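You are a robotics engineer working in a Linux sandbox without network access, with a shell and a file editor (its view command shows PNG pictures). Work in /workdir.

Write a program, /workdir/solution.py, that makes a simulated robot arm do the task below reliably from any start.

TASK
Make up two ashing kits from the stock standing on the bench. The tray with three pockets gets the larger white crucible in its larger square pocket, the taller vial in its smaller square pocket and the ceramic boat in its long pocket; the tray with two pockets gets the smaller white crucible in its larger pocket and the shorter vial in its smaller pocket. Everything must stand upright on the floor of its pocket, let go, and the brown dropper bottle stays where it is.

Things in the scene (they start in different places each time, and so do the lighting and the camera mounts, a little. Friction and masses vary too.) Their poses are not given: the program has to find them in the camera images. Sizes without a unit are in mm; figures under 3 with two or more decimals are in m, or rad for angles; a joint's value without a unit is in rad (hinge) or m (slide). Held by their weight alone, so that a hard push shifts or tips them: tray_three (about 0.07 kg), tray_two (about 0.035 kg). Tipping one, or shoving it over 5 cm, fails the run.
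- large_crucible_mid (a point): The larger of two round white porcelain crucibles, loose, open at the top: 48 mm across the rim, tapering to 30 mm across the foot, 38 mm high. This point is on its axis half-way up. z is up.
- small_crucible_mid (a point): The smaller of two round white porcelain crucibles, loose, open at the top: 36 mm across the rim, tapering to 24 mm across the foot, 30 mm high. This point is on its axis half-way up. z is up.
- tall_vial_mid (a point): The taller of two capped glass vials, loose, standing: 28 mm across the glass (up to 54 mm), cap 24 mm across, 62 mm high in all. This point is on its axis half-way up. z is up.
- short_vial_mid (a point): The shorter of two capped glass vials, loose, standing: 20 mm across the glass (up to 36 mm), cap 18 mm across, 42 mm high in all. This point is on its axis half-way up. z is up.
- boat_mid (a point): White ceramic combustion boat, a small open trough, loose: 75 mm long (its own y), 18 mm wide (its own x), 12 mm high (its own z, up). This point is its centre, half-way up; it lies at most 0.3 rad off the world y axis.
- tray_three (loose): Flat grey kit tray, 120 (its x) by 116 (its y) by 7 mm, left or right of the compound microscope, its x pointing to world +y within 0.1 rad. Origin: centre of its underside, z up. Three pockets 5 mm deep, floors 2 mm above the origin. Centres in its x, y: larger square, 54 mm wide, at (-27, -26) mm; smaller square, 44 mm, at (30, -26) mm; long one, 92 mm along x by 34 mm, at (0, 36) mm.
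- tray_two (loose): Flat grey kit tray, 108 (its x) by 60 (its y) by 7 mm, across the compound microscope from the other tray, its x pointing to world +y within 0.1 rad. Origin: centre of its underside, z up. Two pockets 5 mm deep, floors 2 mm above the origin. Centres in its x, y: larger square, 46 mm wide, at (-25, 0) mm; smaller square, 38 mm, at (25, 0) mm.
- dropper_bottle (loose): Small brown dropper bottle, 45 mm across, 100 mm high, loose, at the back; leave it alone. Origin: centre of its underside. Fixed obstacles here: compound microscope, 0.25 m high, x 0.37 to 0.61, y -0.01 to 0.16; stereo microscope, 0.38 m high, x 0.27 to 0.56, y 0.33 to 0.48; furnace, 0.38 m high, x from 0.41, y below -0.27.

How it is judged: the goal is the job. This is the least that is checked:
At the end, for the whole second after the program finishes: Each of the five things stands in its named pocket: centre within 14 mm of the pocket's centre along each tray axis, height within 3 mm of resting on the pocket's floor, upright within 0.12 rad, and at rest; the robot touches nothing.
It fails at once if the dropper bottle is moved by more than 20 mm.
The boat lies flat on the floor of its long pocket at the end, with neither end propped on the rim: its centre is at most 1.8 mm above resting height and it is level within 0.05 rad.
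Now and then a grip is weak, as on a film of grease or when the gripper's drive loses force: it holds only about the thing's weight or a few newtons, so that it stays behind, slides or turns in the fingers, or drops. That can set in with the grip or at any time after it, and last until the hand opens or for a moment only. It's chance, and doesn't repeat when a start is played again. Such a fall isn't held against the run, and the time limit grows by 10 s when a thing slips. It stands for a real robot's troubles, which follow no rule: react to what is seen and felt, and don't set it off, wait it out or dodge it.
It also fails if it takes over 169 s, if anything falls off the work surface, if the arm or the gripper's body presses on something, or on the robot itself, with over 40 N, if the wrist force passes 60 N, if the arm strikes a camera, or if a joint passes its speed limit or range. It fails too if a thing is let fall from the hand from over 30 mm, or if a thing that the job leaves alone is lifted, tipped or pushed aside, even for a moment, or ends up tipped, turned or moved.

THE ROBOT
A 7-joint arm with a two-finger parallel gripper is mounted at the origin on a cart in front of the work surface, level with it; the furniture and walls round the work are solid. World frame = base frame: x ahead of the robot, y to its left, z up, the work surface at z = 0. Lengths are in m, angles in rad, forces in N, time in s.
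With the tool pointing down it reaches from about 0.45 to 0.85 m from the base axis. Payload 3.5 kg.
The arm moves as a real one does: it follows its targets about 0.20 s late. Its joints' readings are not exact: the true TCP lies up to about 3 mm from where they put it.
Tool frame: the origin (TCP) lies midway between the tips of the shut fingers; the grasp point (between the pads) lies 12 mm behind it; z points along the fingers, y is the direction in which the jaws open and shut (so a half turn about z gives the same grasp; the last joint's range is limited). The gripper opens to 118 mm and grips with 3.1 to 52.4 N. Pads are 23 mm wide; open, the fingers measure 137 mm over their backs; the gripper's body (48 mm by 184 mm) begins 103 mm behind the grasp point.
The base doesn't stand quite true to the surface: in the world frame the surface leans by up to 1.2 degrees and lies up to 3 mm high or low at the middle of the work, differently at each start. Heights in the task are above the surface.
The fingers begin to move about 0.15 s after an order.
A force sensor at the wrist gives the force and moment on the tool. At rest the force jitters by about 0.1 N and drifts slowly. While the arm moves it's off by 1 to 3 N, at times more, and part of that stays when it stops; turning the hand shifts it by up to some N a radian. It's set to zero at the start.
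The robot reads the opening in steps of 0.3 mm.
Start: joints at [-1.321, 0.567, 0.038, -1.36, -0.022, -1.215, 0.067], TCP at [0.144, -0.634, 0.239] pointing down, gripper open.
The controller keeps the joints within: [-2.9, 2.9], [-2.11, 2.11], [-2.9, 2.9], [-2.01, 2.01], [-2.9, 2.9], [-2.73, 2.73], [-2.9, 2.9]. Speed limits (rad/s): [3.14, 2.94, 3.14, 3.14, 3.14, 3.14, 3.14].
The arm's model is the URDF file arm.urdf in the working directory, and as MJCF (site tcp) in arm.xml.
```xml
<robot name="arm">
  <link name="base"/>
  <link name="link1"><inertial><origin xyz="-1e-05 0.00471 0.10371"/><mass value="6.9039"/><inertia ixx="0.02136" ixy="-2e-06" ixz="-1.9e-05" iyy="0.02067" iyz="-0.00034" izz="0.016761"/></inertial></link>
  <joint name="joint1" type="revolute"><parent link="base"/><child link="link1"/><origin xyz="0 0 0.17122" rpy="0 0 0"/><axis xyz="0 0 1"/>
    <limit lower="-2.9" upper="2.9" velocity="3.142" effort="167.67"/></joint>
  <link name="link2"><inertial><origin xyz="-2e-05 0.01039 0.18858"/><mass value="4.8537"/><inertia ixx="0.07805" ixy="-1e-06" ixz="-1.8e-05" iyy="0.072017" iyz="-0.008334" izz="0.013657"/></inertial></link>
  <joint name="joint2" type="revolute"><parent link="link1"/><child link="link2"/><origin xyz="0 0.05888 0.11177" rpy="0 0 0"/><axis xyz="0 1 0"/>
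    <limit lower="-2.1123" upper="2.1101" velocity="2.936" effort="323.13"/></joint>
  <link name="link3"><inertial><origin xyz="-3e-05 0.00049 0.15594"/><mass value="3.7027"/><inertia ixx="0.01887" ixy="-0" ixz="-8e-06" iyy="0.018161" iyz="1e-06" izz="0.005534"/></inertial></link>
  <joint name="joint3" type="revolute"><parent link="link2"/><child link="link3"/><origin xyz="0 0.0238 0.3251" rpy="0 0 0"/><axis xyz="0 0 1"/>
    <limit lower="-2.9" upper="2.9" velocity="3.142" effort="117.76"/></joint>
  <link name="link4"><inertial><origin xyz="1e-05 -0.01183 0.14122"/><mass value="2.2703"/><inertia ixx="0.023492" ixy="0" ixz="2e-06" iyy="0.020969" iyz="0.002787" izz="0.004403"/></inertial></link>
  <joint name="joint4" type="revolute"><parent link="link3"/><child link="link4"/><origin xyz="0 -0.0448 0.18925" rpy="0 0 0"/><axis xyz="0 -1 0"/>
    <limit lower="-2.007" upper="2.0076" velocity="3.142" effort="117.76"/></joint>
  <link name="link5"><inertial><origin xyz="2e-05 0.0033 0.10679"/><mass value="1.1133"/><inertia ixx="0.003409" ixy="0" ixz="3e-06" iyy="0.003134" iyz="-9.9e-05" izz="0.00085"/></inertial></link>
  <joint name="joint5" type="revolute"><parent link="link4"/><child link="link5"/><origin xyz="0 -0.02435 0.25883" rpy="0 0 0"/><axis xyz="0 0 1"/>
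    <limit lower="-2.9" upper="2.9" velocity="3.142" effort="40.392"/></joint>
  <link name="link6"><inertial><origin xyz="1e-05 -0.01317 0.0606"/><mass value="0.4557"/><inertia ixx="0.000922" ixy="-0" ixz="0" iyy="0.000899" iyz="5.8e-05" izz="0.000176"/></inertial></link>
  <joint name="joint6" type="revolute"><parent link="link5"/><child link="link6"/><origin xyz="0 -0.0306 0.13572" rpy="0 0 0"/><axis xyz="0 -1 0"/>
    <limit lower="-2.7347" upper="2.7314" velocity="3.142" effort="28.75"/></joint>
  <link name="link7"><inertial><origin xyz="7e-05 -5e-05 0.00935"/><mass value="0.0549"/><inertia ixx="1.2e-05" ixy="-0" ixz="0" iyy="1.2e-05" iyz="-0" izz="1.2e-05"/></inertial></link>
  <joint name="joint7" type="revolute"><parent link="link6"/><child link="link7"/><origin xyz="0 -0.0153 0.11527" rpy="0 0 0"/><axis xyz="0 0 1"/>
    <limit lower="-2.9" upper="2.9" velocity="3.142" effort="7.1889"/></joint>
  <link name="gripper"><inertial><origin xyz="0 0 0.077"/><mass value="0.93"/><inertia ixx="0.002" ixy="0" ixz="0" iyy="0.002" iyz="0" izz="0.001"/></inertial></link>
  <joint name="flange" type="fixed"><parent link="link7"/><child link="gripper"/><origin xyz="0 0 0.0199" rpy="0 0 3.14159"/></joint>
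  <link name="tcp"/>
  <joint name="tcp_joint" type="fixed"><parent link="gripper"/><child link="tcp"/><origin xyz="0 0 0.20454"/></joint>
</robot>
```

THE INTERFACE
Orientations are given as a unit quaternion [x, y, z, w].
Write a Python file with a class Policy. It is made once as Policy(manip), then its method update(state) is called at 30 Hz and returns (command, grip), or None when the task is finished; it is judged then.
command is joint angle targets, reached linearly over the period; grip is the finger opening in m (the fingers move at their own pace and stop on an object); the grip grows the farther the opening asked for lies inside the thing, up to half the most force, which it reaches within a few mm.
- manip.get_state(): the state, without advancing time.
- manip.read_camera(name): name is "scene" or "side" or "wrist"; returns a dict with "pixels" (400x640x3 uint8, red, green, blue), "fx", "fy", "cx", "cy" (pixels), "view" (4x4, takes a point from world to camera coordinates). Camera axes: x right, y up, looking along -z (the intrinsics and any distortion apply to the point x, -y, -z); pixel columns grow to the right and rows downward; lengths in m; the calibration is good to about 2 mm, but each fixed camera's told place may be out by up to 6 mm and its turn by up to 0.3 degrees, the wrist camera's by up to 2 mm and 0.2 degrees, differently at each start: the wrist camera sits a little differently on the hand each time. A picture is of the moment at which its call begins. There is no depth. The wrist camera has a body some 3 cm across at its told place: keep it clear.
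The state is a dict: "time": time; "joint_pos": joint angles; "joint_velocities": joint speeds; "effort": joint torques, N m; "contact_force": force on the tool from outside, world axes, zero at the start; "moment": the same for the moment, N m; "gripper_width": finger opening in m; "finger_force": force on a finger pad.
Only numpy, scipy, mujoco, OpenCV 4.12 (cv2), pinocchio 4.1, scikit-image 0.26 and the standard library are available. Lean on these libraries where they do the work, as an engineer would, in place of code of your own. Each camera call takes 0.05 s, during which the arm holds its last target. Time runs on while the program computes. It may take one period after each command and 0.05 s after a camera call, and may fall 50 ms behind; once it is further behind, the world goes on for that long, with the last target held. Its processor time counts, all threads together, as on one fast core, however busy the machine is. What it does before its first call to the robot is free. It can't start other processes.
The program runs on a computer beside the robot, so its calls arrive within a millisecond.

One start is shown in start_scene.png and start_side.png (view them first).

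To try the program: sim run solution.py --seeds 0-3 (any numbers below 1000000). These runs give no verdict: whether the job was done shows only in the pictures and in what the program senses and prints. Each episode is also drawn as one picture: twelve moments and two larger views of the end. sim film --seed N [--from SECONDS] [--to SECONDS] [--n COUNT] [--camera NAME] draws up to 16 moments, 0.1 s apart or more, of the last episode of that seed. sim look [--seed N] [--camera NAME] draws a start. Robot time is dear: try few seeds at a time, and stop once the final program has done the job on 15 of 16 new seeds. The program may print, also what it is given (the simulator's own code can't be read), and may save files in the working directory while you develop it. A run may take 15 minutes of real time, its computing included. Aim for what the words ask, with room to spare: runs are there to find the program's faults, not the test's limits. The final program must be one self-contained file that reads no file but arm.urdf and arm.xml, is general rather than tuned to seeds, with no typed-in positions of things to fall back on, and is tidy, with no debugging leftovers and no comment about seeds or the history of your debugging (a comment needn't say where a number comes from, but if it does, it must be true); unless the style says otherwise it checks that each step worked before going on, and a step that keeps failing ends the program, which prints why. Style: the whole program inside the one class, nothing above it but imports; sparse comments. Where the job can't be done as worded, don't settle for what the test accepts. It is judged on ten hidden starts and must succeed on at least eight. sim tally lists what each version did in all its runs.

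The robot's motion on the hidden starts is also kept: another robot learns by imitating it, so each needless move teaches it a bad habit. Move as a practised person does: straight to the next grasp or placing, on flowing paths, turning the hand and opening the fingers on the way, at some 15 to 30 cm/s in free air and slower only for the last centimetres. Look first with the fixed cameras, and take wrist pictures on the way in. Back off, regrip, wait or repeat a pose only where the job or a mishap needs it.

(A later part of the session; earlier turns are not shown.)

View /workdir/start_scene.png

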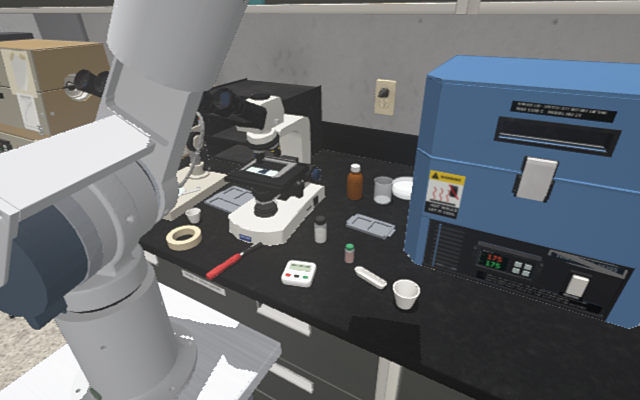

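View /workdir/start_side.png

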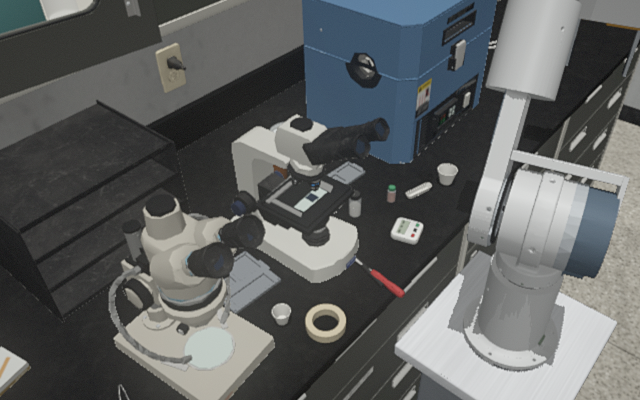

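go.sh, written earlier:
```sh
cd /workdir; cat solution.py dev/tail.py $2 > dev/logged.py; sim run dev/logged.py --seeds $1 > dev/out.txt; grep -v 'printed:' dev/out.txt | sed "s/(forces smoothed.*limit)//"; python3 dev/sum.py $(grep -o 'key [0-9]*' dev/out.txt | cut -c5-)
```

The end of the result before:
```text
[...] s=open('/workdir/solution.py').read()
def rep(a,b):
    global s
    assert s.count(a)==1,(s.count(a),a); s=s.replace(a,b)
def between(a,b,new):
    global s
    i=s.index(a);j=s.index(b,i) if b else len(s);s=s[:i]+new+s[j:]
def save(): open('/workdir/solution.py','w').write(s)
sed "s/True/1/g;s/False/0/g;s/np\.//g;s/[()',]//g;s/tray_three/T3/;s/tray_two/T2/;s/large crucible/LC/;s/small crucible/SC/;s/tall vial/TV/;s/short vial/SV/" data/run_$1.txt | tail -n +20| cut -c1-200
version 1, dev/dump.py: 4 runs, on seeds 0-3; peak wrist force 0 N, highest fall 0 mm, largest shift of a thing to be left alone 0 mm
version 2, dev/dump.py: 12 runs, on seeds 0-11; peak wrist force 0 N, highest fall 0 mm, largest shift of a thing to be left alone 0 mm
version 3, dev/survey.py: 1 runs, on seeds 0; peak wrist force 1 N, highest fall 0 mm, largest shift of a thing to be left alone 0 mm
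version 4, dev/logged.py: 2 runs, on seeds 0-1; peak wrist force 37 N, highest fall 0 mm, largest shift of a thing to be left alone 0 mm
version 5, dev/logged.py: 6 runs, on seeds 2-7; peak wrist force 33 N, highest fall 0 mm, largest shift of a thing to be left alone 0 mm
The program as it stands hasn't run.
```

```bash
cd /workdir && cat -n solution.py | sed -n '657,671p;900,1100p'
```

```bash
cd /workdir && export OMP_NUM_THREADS=1; time bash dev/go.sh 6-8
```

```text
   657	
   658	        at_ends = room(ends)[0]
   659	        ramp = 0.06 * np.abs(np.linspace(0, 1, len(basis))[:, None] - [0, 1])
   660	        need = np.minimum(self.ROOM, (at_ends - 0.002 + ramp[..., None]).min(1))
   661	        rows = slice(3, -1, 3)
   662	
   663	        def slack(x):
   664	            return (room(spline(x, rows))[0] - need[rows]).ravel()
   665	
   666	        def slack_slope(x):
   667	            poses = spline(x, rows)
   668	            here, q = room(poses)
   669	            there = room((poses + 0.001 * free[:, None]).reshape(-1, 7), np.tile(q, (6, 1)))[0].reshape(6, -1, 3)
   670	            return np.einsum("dnk,nm->nkmd", (there - here) / 0.001, basis[rows] @ modes).reshape(here.size, -1)
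   671	
   900	        for view in [None] + views:
   901	            if view is not None:
   902	                yield from self.go(view, 0.118)
   903	            for _ in range(2):
   904	                for _ in range(8):  # it may still be rocking or rolling
   905	                    yield
   906	                if self.spot(item):
   907	                    return
   908	        raise RuntimeError(f"the {item.name} was dropped and is not to be seen on the bench")
   909	
   910	    def pick(self, item, style):
   911	        """Takes the item; False if the fingers struck something or shut on nothing."""
   912	        width, skew = self.grip_width(item), self.skew(item, style[0])
   913	        opening = width / np.cos(skew) + 0.02 * abs(np.tan(skew)) + 2 * self.FINGER_GAP
   914	        goal = self.grasp_pose(item, style)
   915	        arrive = max((self.centre(item) + item.points @ self.attitude(item).T)[:, 2].max() - goal[2] + 0.016, 0.028)
   916	
   917	        def target():
   918	            return self.grasp_pose(item, style)
   919	
   920	        plan = self.schedule(self.route(goal, self.leave, arrive, opening, self.others(item)))
   921	        arrived = yield from self.follow(plan, target, opening, lambda: self.state["contact_force"][2] > 10)
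   922	        self.leave = arrive
   923	        if not arrived:
   924	            self.aim(np.r_[self.tcp() + [0, 0, 0.002], self.pose[3:]])
   925	            self.note("event bump", item.name, self.tcp() - target()[:3])
   926	            if self.pose[2] > target()[2] + 0.005:
   927	                return False
   928	        yield from self.settle(0.003)
   929	        self.opening = width - 0.01
   930	        for _ in range(25):
   931	            yield
   932	            if self.state["finger_force"] > 4 and self.state["gripper_width"] < width + 0.002:
   933	                break
   934	        self.note("gripped", item.name, self.state["gripper_width"], self.state["finger_force"])
   935	        if self.state["finger_force"] < 0.5 or not -0.008 < self.state["gripper_width"] - width < 0.003:
   936	            self.opening = opening
   937	            return False
   938	        axes = self.hand_axes(self.pose)
   939	        item.offset = (self.centre(item) - self.tcp()) @ axes * [1, 0, 1]
   940	        if item.kind != "vial":  # the pads push a tapering item a little way down
   941	            item.offset -= 0.0015 * axes[2]
   942	        item.turn = axes.T @ self.bench_turn(self.yaw(item) + self.skew(item, self.pose[3]), item.tip)
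   943	        self.held, item.status, item.slipped = item, "held", False
   944	        return True
   945	
   946	    def carry(self, item, target, leave=0.03, may_return=False):
   947	        """Takes the held item to target() and lowers it until it touches.
   948	
   949	        Returns "down", "dropped", or "weak" if the grip fails while the item is still over its old place."""
   950	        path = self.route(target(), leave, 0.028, self.grip_width(item), self.others(item))
   951	        plan = self.schedule(np.r_[path, [path[-1] - [0, 0, 0.007, 0, 0, 0, 0]]], 0.008)
   952	        start, width, pushes, grips, outcome = self.tcp(), self.state["gripper_width"], [], [], "down"
   953	
   954	        def halt():
   955	            nonlocal outcome
   956	            pushes.append(self.state["contact_force"][2])
   957	            grips.append(self.state["finger_force"])
   958	            tcp, gap = self.tcp(), self.state["gripper_width"]
   959	            item.slipped |= grips[-1] < 12 and len(grips) > 2 or gap < width - 0.003
   960	            if max(grips[-2:]) < 0.5 and gap < width - 0.005:
   961	                outcome = "dropped"
   962	            elif may_return and len(grips) > 6 and max(grips[-6:]) < 12 and np.linalg.norm((tcp - start)[:2]) < 0.02:
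   963	                outcome = "weak"
   964	            near = np.linalg.norm(tcp - target()[:3]) < 0.035 and len(pushes) > 10
   965	            return outcome != "down" or near and pushes[-1] - np.median(pushes[-10:]) > (3 if tcp[2] < target()[2] + 0.01 else 5)
   966	
   967	        done = yield from self.follow(plan, target, None, halt)
   968	        self.note("placed", item.name, done, self.tcp() - target()[:3], self.state["gripper_width"], self.state["finger_force"])
   969	        if item.slipped or outcome != "down": self.note("event", outcome, item.slipped, self.tcp())
   970	        self.leave = 0
   971	        if outcome == "down":
   972	            self.aim(np.r_[self.pose[:2], self.tcp()[2] + 0.001, self.pose[3:]])
   973	        return outcome
   974	
   975	    def release(self, item):
   976	        self.opening, self.held, item.status = self.grip_width(item) + 0.018, None, "lost"
   977	        self.leave = max(item.height - item.fingertips + 0.014, 0.028)
   978	        for _ in range(5):
   979	            yield
   980	
   981	    def mark_placed(self, item, status):
   982	        tray = item.tray
   983	        self.introduce(item, self.seat(item), self.yaw(tray) + np.pi / 2, 0.003, self.POCKET_FLOOR)
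   984	        self.cov[tray.slot[[0, 1, 3]], tray.slot[[0, 1, 3]]] += np.square([0.0015, 0.0015, 0.015])
   985	        item.status = status
   986	
   987	    def deliver(self, item, grasp, place):
   988	        """One attempt to move an item to its pocket, or a fallen one to the open spot."""
   989	        def in_pocket():
   990	            pose = np.r_[0, 0, 0, place]
   991	            if item.kind == "boat":
   992	                length = self.hand_axes(pose) @ item.turn[:, 1]
   993	                pose[3] += self.half_turns(self.yaw(item.tray) - np.arctan2(length[1], length[0]))
   994	            pose[:3] = self.seat(item) - self.hand_axes(pose) @ item.offset
   995	            return pose
   996	
   997	        def on_spot():
   998	            pose = self.spot_pose(item, place)
   999	            lowest = ((item.offset + item.points @ item.turn.T) @ self.hand_axes(pose)[2]).min()
  1000	            pose[2] = self.bench_height(self.OPEN_SPOT) - min(lowest, -0.009)
  1001	            return pose
  1002	
  1003	        item.tries += 1
  1004	        if item.tries > 6:
  1005	            raise RuntimeError(f"the {item.name} is still not in its pocket after six attempts")
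  1006	        if not (yield from self.pick(item, grasp)):
  1007	            item.status = "lost"
  1008	            return
  1009	        origin, item.slipped = self.pose.copy(), bool(item.tip)
  1010	        outcome = yield from self.carry(item, on_spot if item.tip else in_pocket, may_return=True)
  1011	        delivered = outcome == "down" and not item.tip
  1012	        if outcome == "weak":
  1013	            yield from self.carry(item, lambda: origin, leave=0)
  1014	        yield from self.release(item)
  1015	        if delivered:
  1016	            self.mark_placed(item, "placed")
  1017	        elif outcome == "dropped":
  1018	            self.leave = 0
  1019	
  1020	    def run(self):
  1021	        self.joints, self.opening, self.leave = self.state["joint_pos"].copy(), self.state["gripper_width"], 0
  1022	        self.survey()
  1023	        self.pose = self.actual_pose()
  1024	        while any(item.status != "seated" for item in self.items):
  1025	            lost, stock, placed = ([i for i in self.items if i.status == s] for s in ("lost", "stock", "placed"))
  1026	            fallen = [item for item in stock if item.tip]
  1027	            if lost:
  1028	                yield from self.find(lost[0])
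  1029	            elif fallen:
  1030	                yield from self.deliver(fallen[0], *self.choose_tumble(fallen[0]))
  1031	            elif stock:
  1032	                yield from self.deliver(*self.choose_next(stock))
  1033	            else:
  1034	                if self.leave:
  1035	                    yield from self.rise(self.leave + 0.05)
  1036	                self.look()
  1037	                for item in placed:
  1038	                    item.status = "seated" if item.status == "seated" else "lost"
```

```text
seed 6: ran (41.52 s, 0.98 s of it while the program computed)
  peaks : {'wrist_N': 10.3, 'joint_speed': 0.55}
    key 68458
seed 7: ran (37.99 s, 0.92 s of it while the program computed)
  peaks : {'wrist_N': 12.87, 'joint_speed': 0.54}
    key 85060
seed 8: ran (34.73 s, 0.96 s of it while the program computed)
  peaks : {'wrist_N': 12.05, 'joint_speed': 0.55}
    key 92035
seed 6 drawn, picture: /workdir/pics/film_28_6.png
seed 7 drawn, picture: /workdir/pics/film_28_7.png
seed 8 drawn, picture: /workdir/pics/film_28_8.png
3 run
== 68458
  7.92 placed small crucible False [ 0.0002 -0.      0.0014] | F 11 pickF 6 minff 26.2 dw 0.0 1.0/1.0 1.0/1.0 1.0/1.0 0.9/0.93 0.85/0.85 0.65/0.65 0.31/0.4 1.0/1.0
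 15.39 placed tall vial False [ 0.0004 -0.0001 -0.0023] | F 10 pickF 5 minff 26.2 dw 0.0 0.78/0.78 0.93/0.93 0.91/0.91 0.84/0.84 0.89/0.89 0.92/0.92 0.87/0.88 0.9/0.9
 19.07 event skew -0.04 0.0 1.0
 20.32 placed boat False [-0.0001  0.      0.0009] | F 12 pickF 9 minff 25.7 dw 0.0 1.0/1.0 0.96/0.96
 22.99 placed large crucible False [-0.1712  0.0243  0.0219] | F 3 pickF 2 minff 11.6 dw 0.0 
 22.99 event weak True [ 0.3884 -0.1644  0.0511]
 26.27 placed large crucible False [-0.0002 -0.0001 -0.0062] | F 7 pickF 2 minff 11.6 dw 0.6 1.0/1.0
 26.27 event down True [ 0.3939 -0.1614  0.0222]
 27.93 event found large crucible 1.12 [ 0.394 -0.159  0.025] -0.15 0.0 0
 27.93 event found large crucible 0.57 [ 0.295 -0.115  0.026] 1.521 0.0 1.338
 27.93 event found large crucible 0.432 [ 0.524 -0.142  0.028] -0.15 0.005 0
 27.93 event found large crucible 0.422 [ 0.489 -0.193  0.028] 4.862 0.005 1.338
 31.41 placed large crucible False [-0.     -0.0006  0.0012] | F 10 pickF 2 minff 26.2 dw 0.0 1.0/1.0 0.9/0.9 0.97/0.97
 38.78 placed short vial False [-0.0003 -0.0003  0.0017] | F 9 pickF 2 minff 26.2 dw 0.0 0.56/0.56 0.6/0.6 0.63/0.63 0.66/0.68 0.61/0.65 0.67/0.68 0.55/0.65 0.55/0.58
   seats small crucible: n1 first0.82 min0.82 [ 1.4 -1.5] tall vial: n1 first0.95 min0.95 [ 1.1 -1.2] boat: n1 first0.68 min0.68 [0. 0.] large crucible: n2 first0.24 min0.24 [-5.8  -3.95] short vial: n1 first0.84 min0.84 [0. 0.]
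== 85060
  9.06 placed short vial False [0.0002 0.0001 0.0007] | F 10 pickF 4 minff 26.2 dw 0.0 0.9/0.96 0.88/0.95 0.91/0.96 0.91/0.95 0.6/0.91(0.008,0.0) 0.78/0.9 0.8/0.84 0.83/0.84
  9.06 event down True [0.4998 0.2712 0.0239]
 18.11 placed tall vial False [-0.     -0.     -0.0065] | F 9 pickF 4 minff 11.8 dw 0.3 0.82/0.84 0.97/0.97 0.9/0.9 0.88/0.88 0.84/0.86 0.73/0.81 0.74/0.76 0.96/0.96
 18.11 event down True [ 0.5682 -0.1285  0.0253]
 23.49 placed boat False [ 0.0012 -0.0002  0.002 ] | F 13 pickF 3 minff 3.4 dw 0.9 1.0/1.0 0.99/0.99 0.86/0.86
 23.49 event down True [ 0.5073 -0.1572  0.0112]
 28.43 placed large crucible False [-0.0001 -0.0005  0.0009] | F 10 pickF 2 minff 26.2 dw 0.0 1.0/1.0 1.0/1.0 0.98/0.98
 35.33 placed small crucible False [ 0.0004 -0.0004  0.0009] | F 12 pickF 3 minff 26.2 dw 0.0 0.96/0.96 0.21/0.53(-0.004,-0.06) 0.71/0.71 1.0/1.0 0.54/0.54 0.47/0.47 0.24/0.54(0.01,0.06) 0.97/0.97
   seats short vial: n1 first0.83 min0.83 [0. 0.] tall vial: n1 first0.83 min0.83 [ 0.  -1.1] boat: n1 first0.96 min0.96 [1.2 0. ] large crucible: n1 first0.73 min0.73 [ 0.  -1.6] small crucible: n1 first0.67 min0.67 [0. 0.]
== 92035
  7.85 placed small crucible False [0.0002 0.     0.0016] | F 12 pickF 6 minff 26.2 dw 0.0 1.0/1.0 1.0/1.0 1.0/1.0 0.91/0.91 0.74/0.74 0.47/0.51 0.44/0.45 0.98/0.98
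 11.03 event skew -0.1 0.001 1.0
 14.51 placed boat False [ 0.0001 -0.0001  0.0019] | F 13 pickF 8 minff 22.5 dw 0.6 1.0/1.0 0.98/0.98 0.86/0.86 0.89/0.89 0.86/0.86 0.71/0.71 0.56/0.56 0.6/0.62
 18.93 placed large crucible False [ 0.0007 -0.0002  0.0001] | F 10 pickF 6 minff 26.2 dw 0.0 1.0/1.0 0.84/0.84 0.98/0.98
 24.14 placed tall vial False [ 0.0007 -0.0002 -0.0005] | F 11 pickF 5 minff 26.2 dw 0.0 0.74/0.84 0.65/0.79 0.88/0.94
 31.99 placed short vial False [-0.      0.0001 -0.0015] | F 11 pickF 5 minff 26.2 dw 0.0 0.71/0.73 0.75/0.77 0.68/0.71 0.74/0.74 0.72/0.72 0.75/0.75 0.69/0.69 0.65/0.69
   seats small crucible: n1 first0.92 min0.92 [ 0.  -1.5] boat: n1 first0.66 min0.66 [-1.3  1.2] large crucible: n1 first0.94 min0.94 [1.6 0.1] tall vial: n1 first0.94 min0.94 [1.  2.3] short vial: n1 first0.74 min0.74 [0. 0.]

real	3m13.261s
user	0m0.508s
sys	0m0.302s
```

View /workdir/pics/film_28_6.png

View /workdir/pics/film_28_7.png

```bash
cd /workdir && cat dev/rv.py; python3 - <<'E'
import pickle,numpy as np
np.set_printoptions(precision=4,suppress=True,linewidth=200)
for k,rs in ((68458,[(22.2,24)]),(85060,[(10.5,18.2),(20,23.6)])):
    log,p=pickle.load(open(f'data/run_{k}.pkl','rb'))
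    for a,b in rs:
        print(k,[(round(l[0]['time'],2),round(l[0]['finger_force'],1),round(l[0]['gripper_width']*1e3,1)) for l in log if a<l[0]['time']<b and l[3]][::2])
E
```

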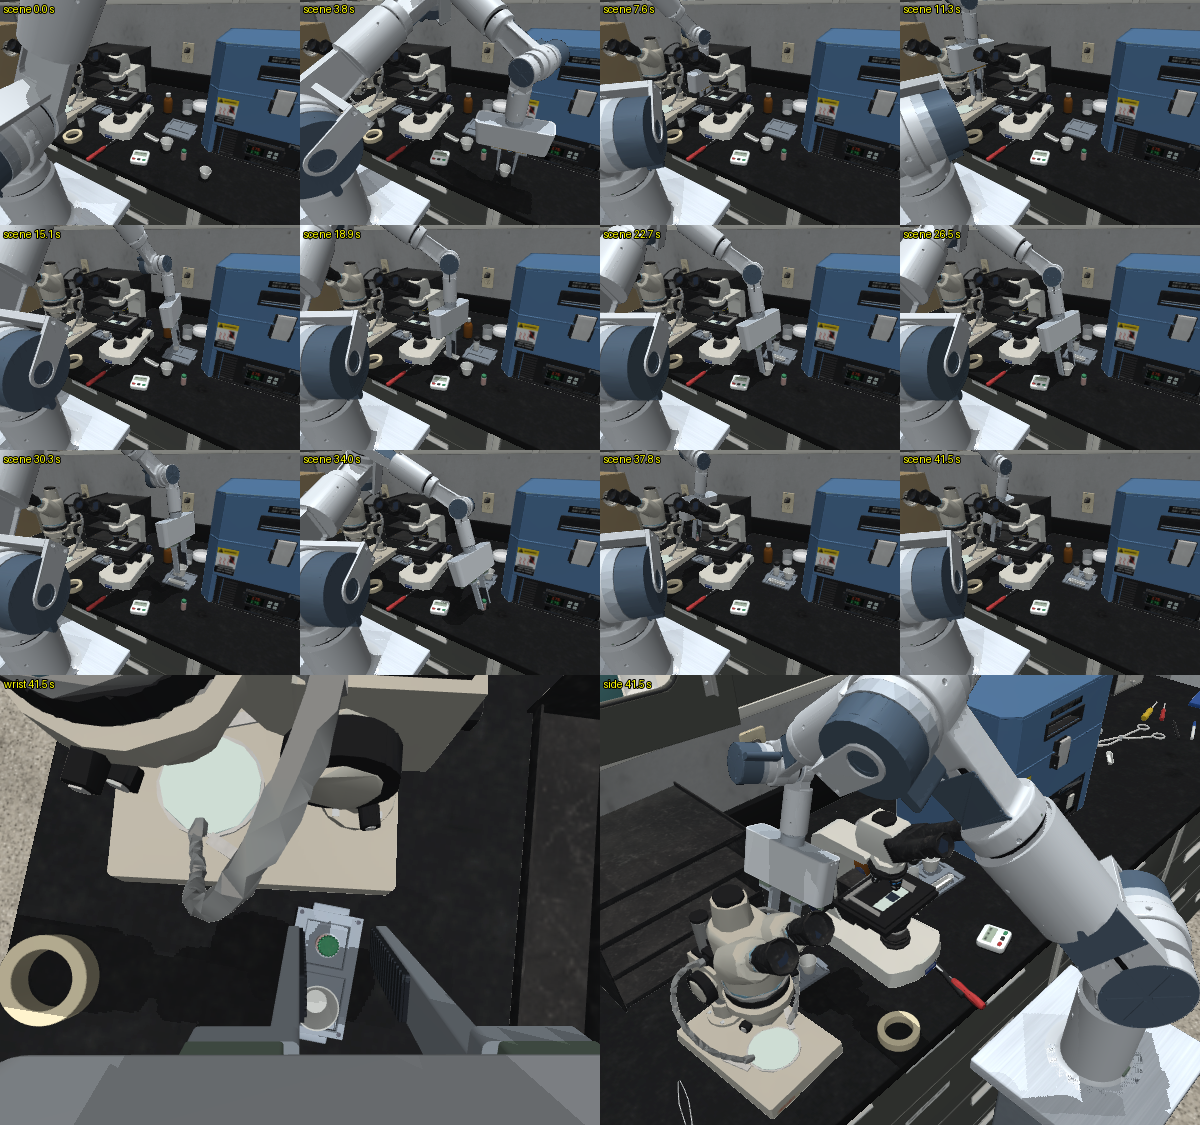

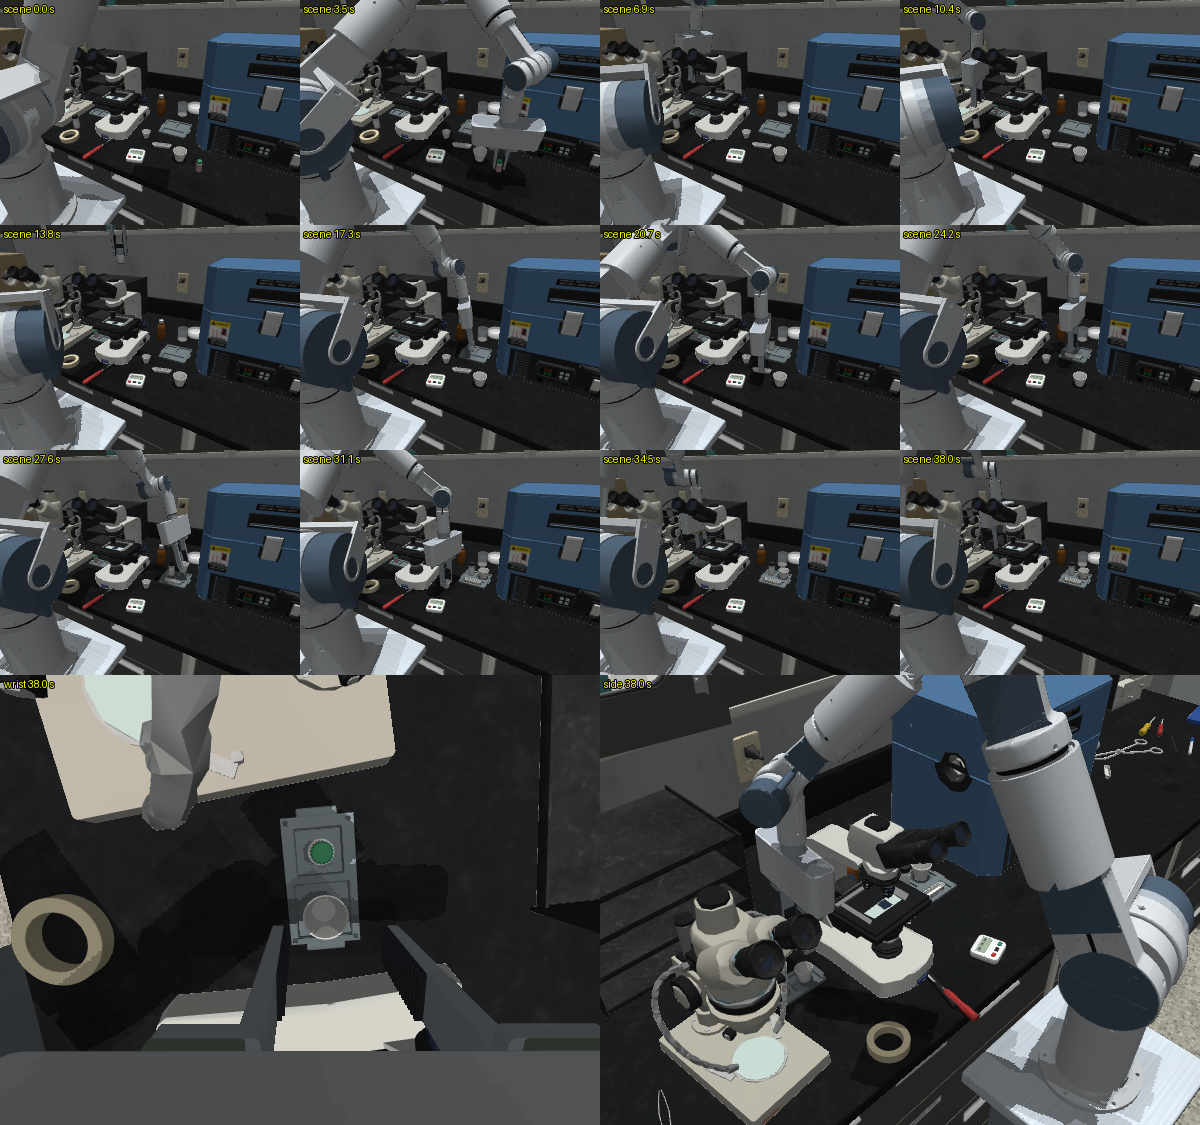

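```text
from t1 import *
from types import SimpleNamespace as NS
def load(p,pic):
    n,st,c,mean,held=pic;p.manip=M({n:c,'state':st});p.mean=mean.copy();p.held=None
    if held:
        p.held=[i for i in p.items if i.name==held[0]][0];p.held.offset,p.held.turn=held[1],held[2]
    return p.picture(n),st
def tile(p,pic,size=380,half=110):
    cam,st=load(p,pic);k=size/(2*half);x0,y0=350-half,205-half
    im=(255*(cam.pixels[y0:y0+2*half,x0:x0+2*half]/255.)**.8).astype(np.uint8);im=cv2.resize(im,(size,size),interpolation=cv2.INTER_CUBIC)
    for t in p.trays+p.items:
        if t is p.held:
            o,a=p.forward(st['joint_pos'][None]);U=cv2.convexHull(p.project(cam,o[0,-1]+(t.offset+t.points@t.turn.T)@a[0,-1].T).astype(np.float32))[:,0];col=(255,0,0)
        else:
            if -p.to_camera(cam,p.centre(t))[2]<.1: continue
            U=p.project(cam,p.centre(t)+p.outline(cam,t,p.centre(t),p.attitude(t),32)[0]);col=(0,255,0)
        for u in U: cv2.circle(im,tuple(((u-[x0,y0]+.5)*k).astype(int)),1,col,-1)
    cv2.putText(im,f"{st['time']:.1f}",(4,16),0,.6,(255,255,0));return im
if __name__=='__main__':
    log,pics=pickle.load(open(f'data/run_{sys.argv[1]}.pkl','rb'));p=Policy(None);W=[x for x in pics if x[0]=='wrist']
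    T=[tile(p,min(W,key=lambda x:abs(x[1]['time']-float(t)+.05))) for t in sys.argv[2:]]
    T+=[T[0]*0]*(-len(T)%5)
    cv2.imwrite('pics/w.png',np.vstack([np.hstack(T[i:i+5]) for i in range(0,len(T),5)])[...,::-1])
68458 [(22.56, 26.3, 46.0), (22.62, 26.2, 45.7), (22.69, 26.2, 45.7), (22.76, 15.4, 46.0), (22.82, 11.8, 46.3), (22.89, 11.7, 46.3), (22.96, 11.6, 46.3), (23.02, 11.6, 46.3), (23.09, 11.6, 46.3), (23.16, 11.6, 46.3), (23.23, 11.6, 46.3), (23.29, 11.6, 46.3), (23.36, 11.6, 46.3), (23.43, 11.6, 46.3), (23.49, 11.6, 46.3), (23.56, 11.6, 46.3), (23.62, 11.6, 46.3), (23.69, 11.6, 46.3), (23.81, 11.6, 46.3), (23.88, 11.6, 46.3), (23.94, 11.6, 46.3)]
85060 [(11.54, 26.2, 27.1), (11.68, 26.2, 27.1), (11.74, 26.2, 27.1), (11.81, 26.2, 27.1), (11.88, 26.2, 27.1), (11.94, 26.2, 27.1), (12.01, 26.2, 27.1), (12.07, 26.2, 27.1), (12.14, 26.2, 27.1), (12.21, 26.2, 27.1), (12.28, 26.2, 27.1), (12.39, 26.2, 27.1), (12.46, 26.2, 27.1), (12.53, 26.2, 27.1), (12.59, 26.2, 27.1), (12.66, 13.0, 27.4), (12.78, 11.8, 27.4), (12.84, 11.8, 27.4), (12.91, 11.8, 27.4), (12.97, 11.8, 27.4), (13.04, 11.8, 27.4), (13.11, 11.8, 27.4), (13.22, 11.8, 27.4), (13.29, 11.8, 27.4), (13.36, 11.8, 27.4), (13.43, 11.8, 27.4), (13.49, 11.8, 27.4), (13.56, 11.8, 27.4), (13.68, 11.8, 27.4), (13.74, 11.8, 27.4), (13.81, 11.8, 27.4), (13.88, 11.8, 27.4), (13.94, 11.8, 27.4), (14.06, 11.8, 27.4), (14.12, 11.8, 27.4), (14.19, 11.8, 27.4), (14.26, 11.8, 27.4), (14.32, 11.8, 27.4), (14.39, 11.8, 27.4), (14.51, 11.8, 27.4), (14.57, 11.8, 27.4), (14.64, 11.8, 27.4), (14.71, 11.8, 27.4), (14.78, 11.8, 27.4), (14.84, 11.8, 27.4), (14.96, 11.8, 27.4), (15.03, 11.8, 27.4), (15.09, 11.8, 27.4), (15.16, 11.8, 27.4), (15.22, 11.8, 27.4), (15.29, 11.8, 27.4), (15.36, 11.8, 27.4), (15.47, 11.8, 27.4), (15.54, 11.8, 27.4), (15.61, 11.8, 27.4), (15.68, 11.8, 27.4), (15.74, 11.8, 27.4), (15.81, 11.8, 27.4), (15.88, 11.8, 27.4), (15.94, 11.8, 27.4), (16.01, 11.8, 27.4), (16.07, 11.8, 27.4), (16.14, 11.8, 27.4), (16.21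, 11.8, 27.4), (16.27, 11.8, 27.4), (16.34, 11.8, 27.4), (16.41, 11.8, 27.4), (16.48, 11.8, 27.4), (16.54, 11.8, 27.4), (16.61, 11.8, 27.4), (16.68, 11.8, 27.4), (16.74, 11.8, 27.4), (16.81, 11.8, 27.4), (16.88, 11.8, 27.4), (16.94, 11.8, 27.4), (17.01, 11.8, 27.4), (17.07, 11.8, 27.4), (17.14, 11.8, 27.4), (17.21, 11.8, 27.4), (17.27, 11.8, 27.4), (17.34, 11.8, 27.4), (17.41, 11.8, 27.4), (17.48, 11.8, 27.4), (17.54, 11.8, 27.4), (17.61, 11.8, 27.4), (17.68, 11.8, 27.4), (17.74, 11.8, 27.4), (17.81, 11.8, 27.4), (17.88, 11.8, 27.4), (17.94, 11.8, 27.4), (18.01, 11.8, 27.4), (18.07, 11.8, 27.4)]
85060 [(20.68, 26.2, 17.1), (20.74, 26.2, 17.1), (20.81, 26.2, 17.1), (20.88, 26.2, 17.1), (20.94, 26.2, 17.1), (21.01, 26.2, 17.1), (21.07, 26.2, 17.1), (21.14, 26.2, 17.1), (21.21, 26.2, 17.1), (21.27, 26.2, 17.1), (21.34, 26.2, 17.1), (21.46, 26.2, 17.1), (21.52, 26.2, 17.1), (21.59, 3.4, 17.7), (21.71, 26.2, 16.8), (21.77, 26.2, 16.8), (21.84, 26.2, 16.8), (21.91, 26.2, 16.8), (21.98, 26.2, 16.8), (22.04, 26.2, 16.8), (22.11, 26.2, 16.8), (22.23, 26.2, 16.8), (22.29, 26.2, 16.8), (22.36, 26.2, 16.8), (22.43, 26.2, 16.8), (22.49, 26.2, 16.8), (22.56, 26.2, 16.8), (22.62, 26.2, 16.8), (22.69, 26.2, 16.8), (22.76, 26.2, 16.8), (22.82, 26.2, 16.8), (22.89, 26.2, 16.8), (22.96, 26.2, 16.8), (23.02, 26.2, 16.8), (23.09, 26.2, 16.8), (23.16, 26.2, 16.8), (23.23, 26.2, 16.8), (23.29, 26.2, 16.8), (23.36, 26.2, 16.8), (23.43, 26.2, 16.8)]
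```

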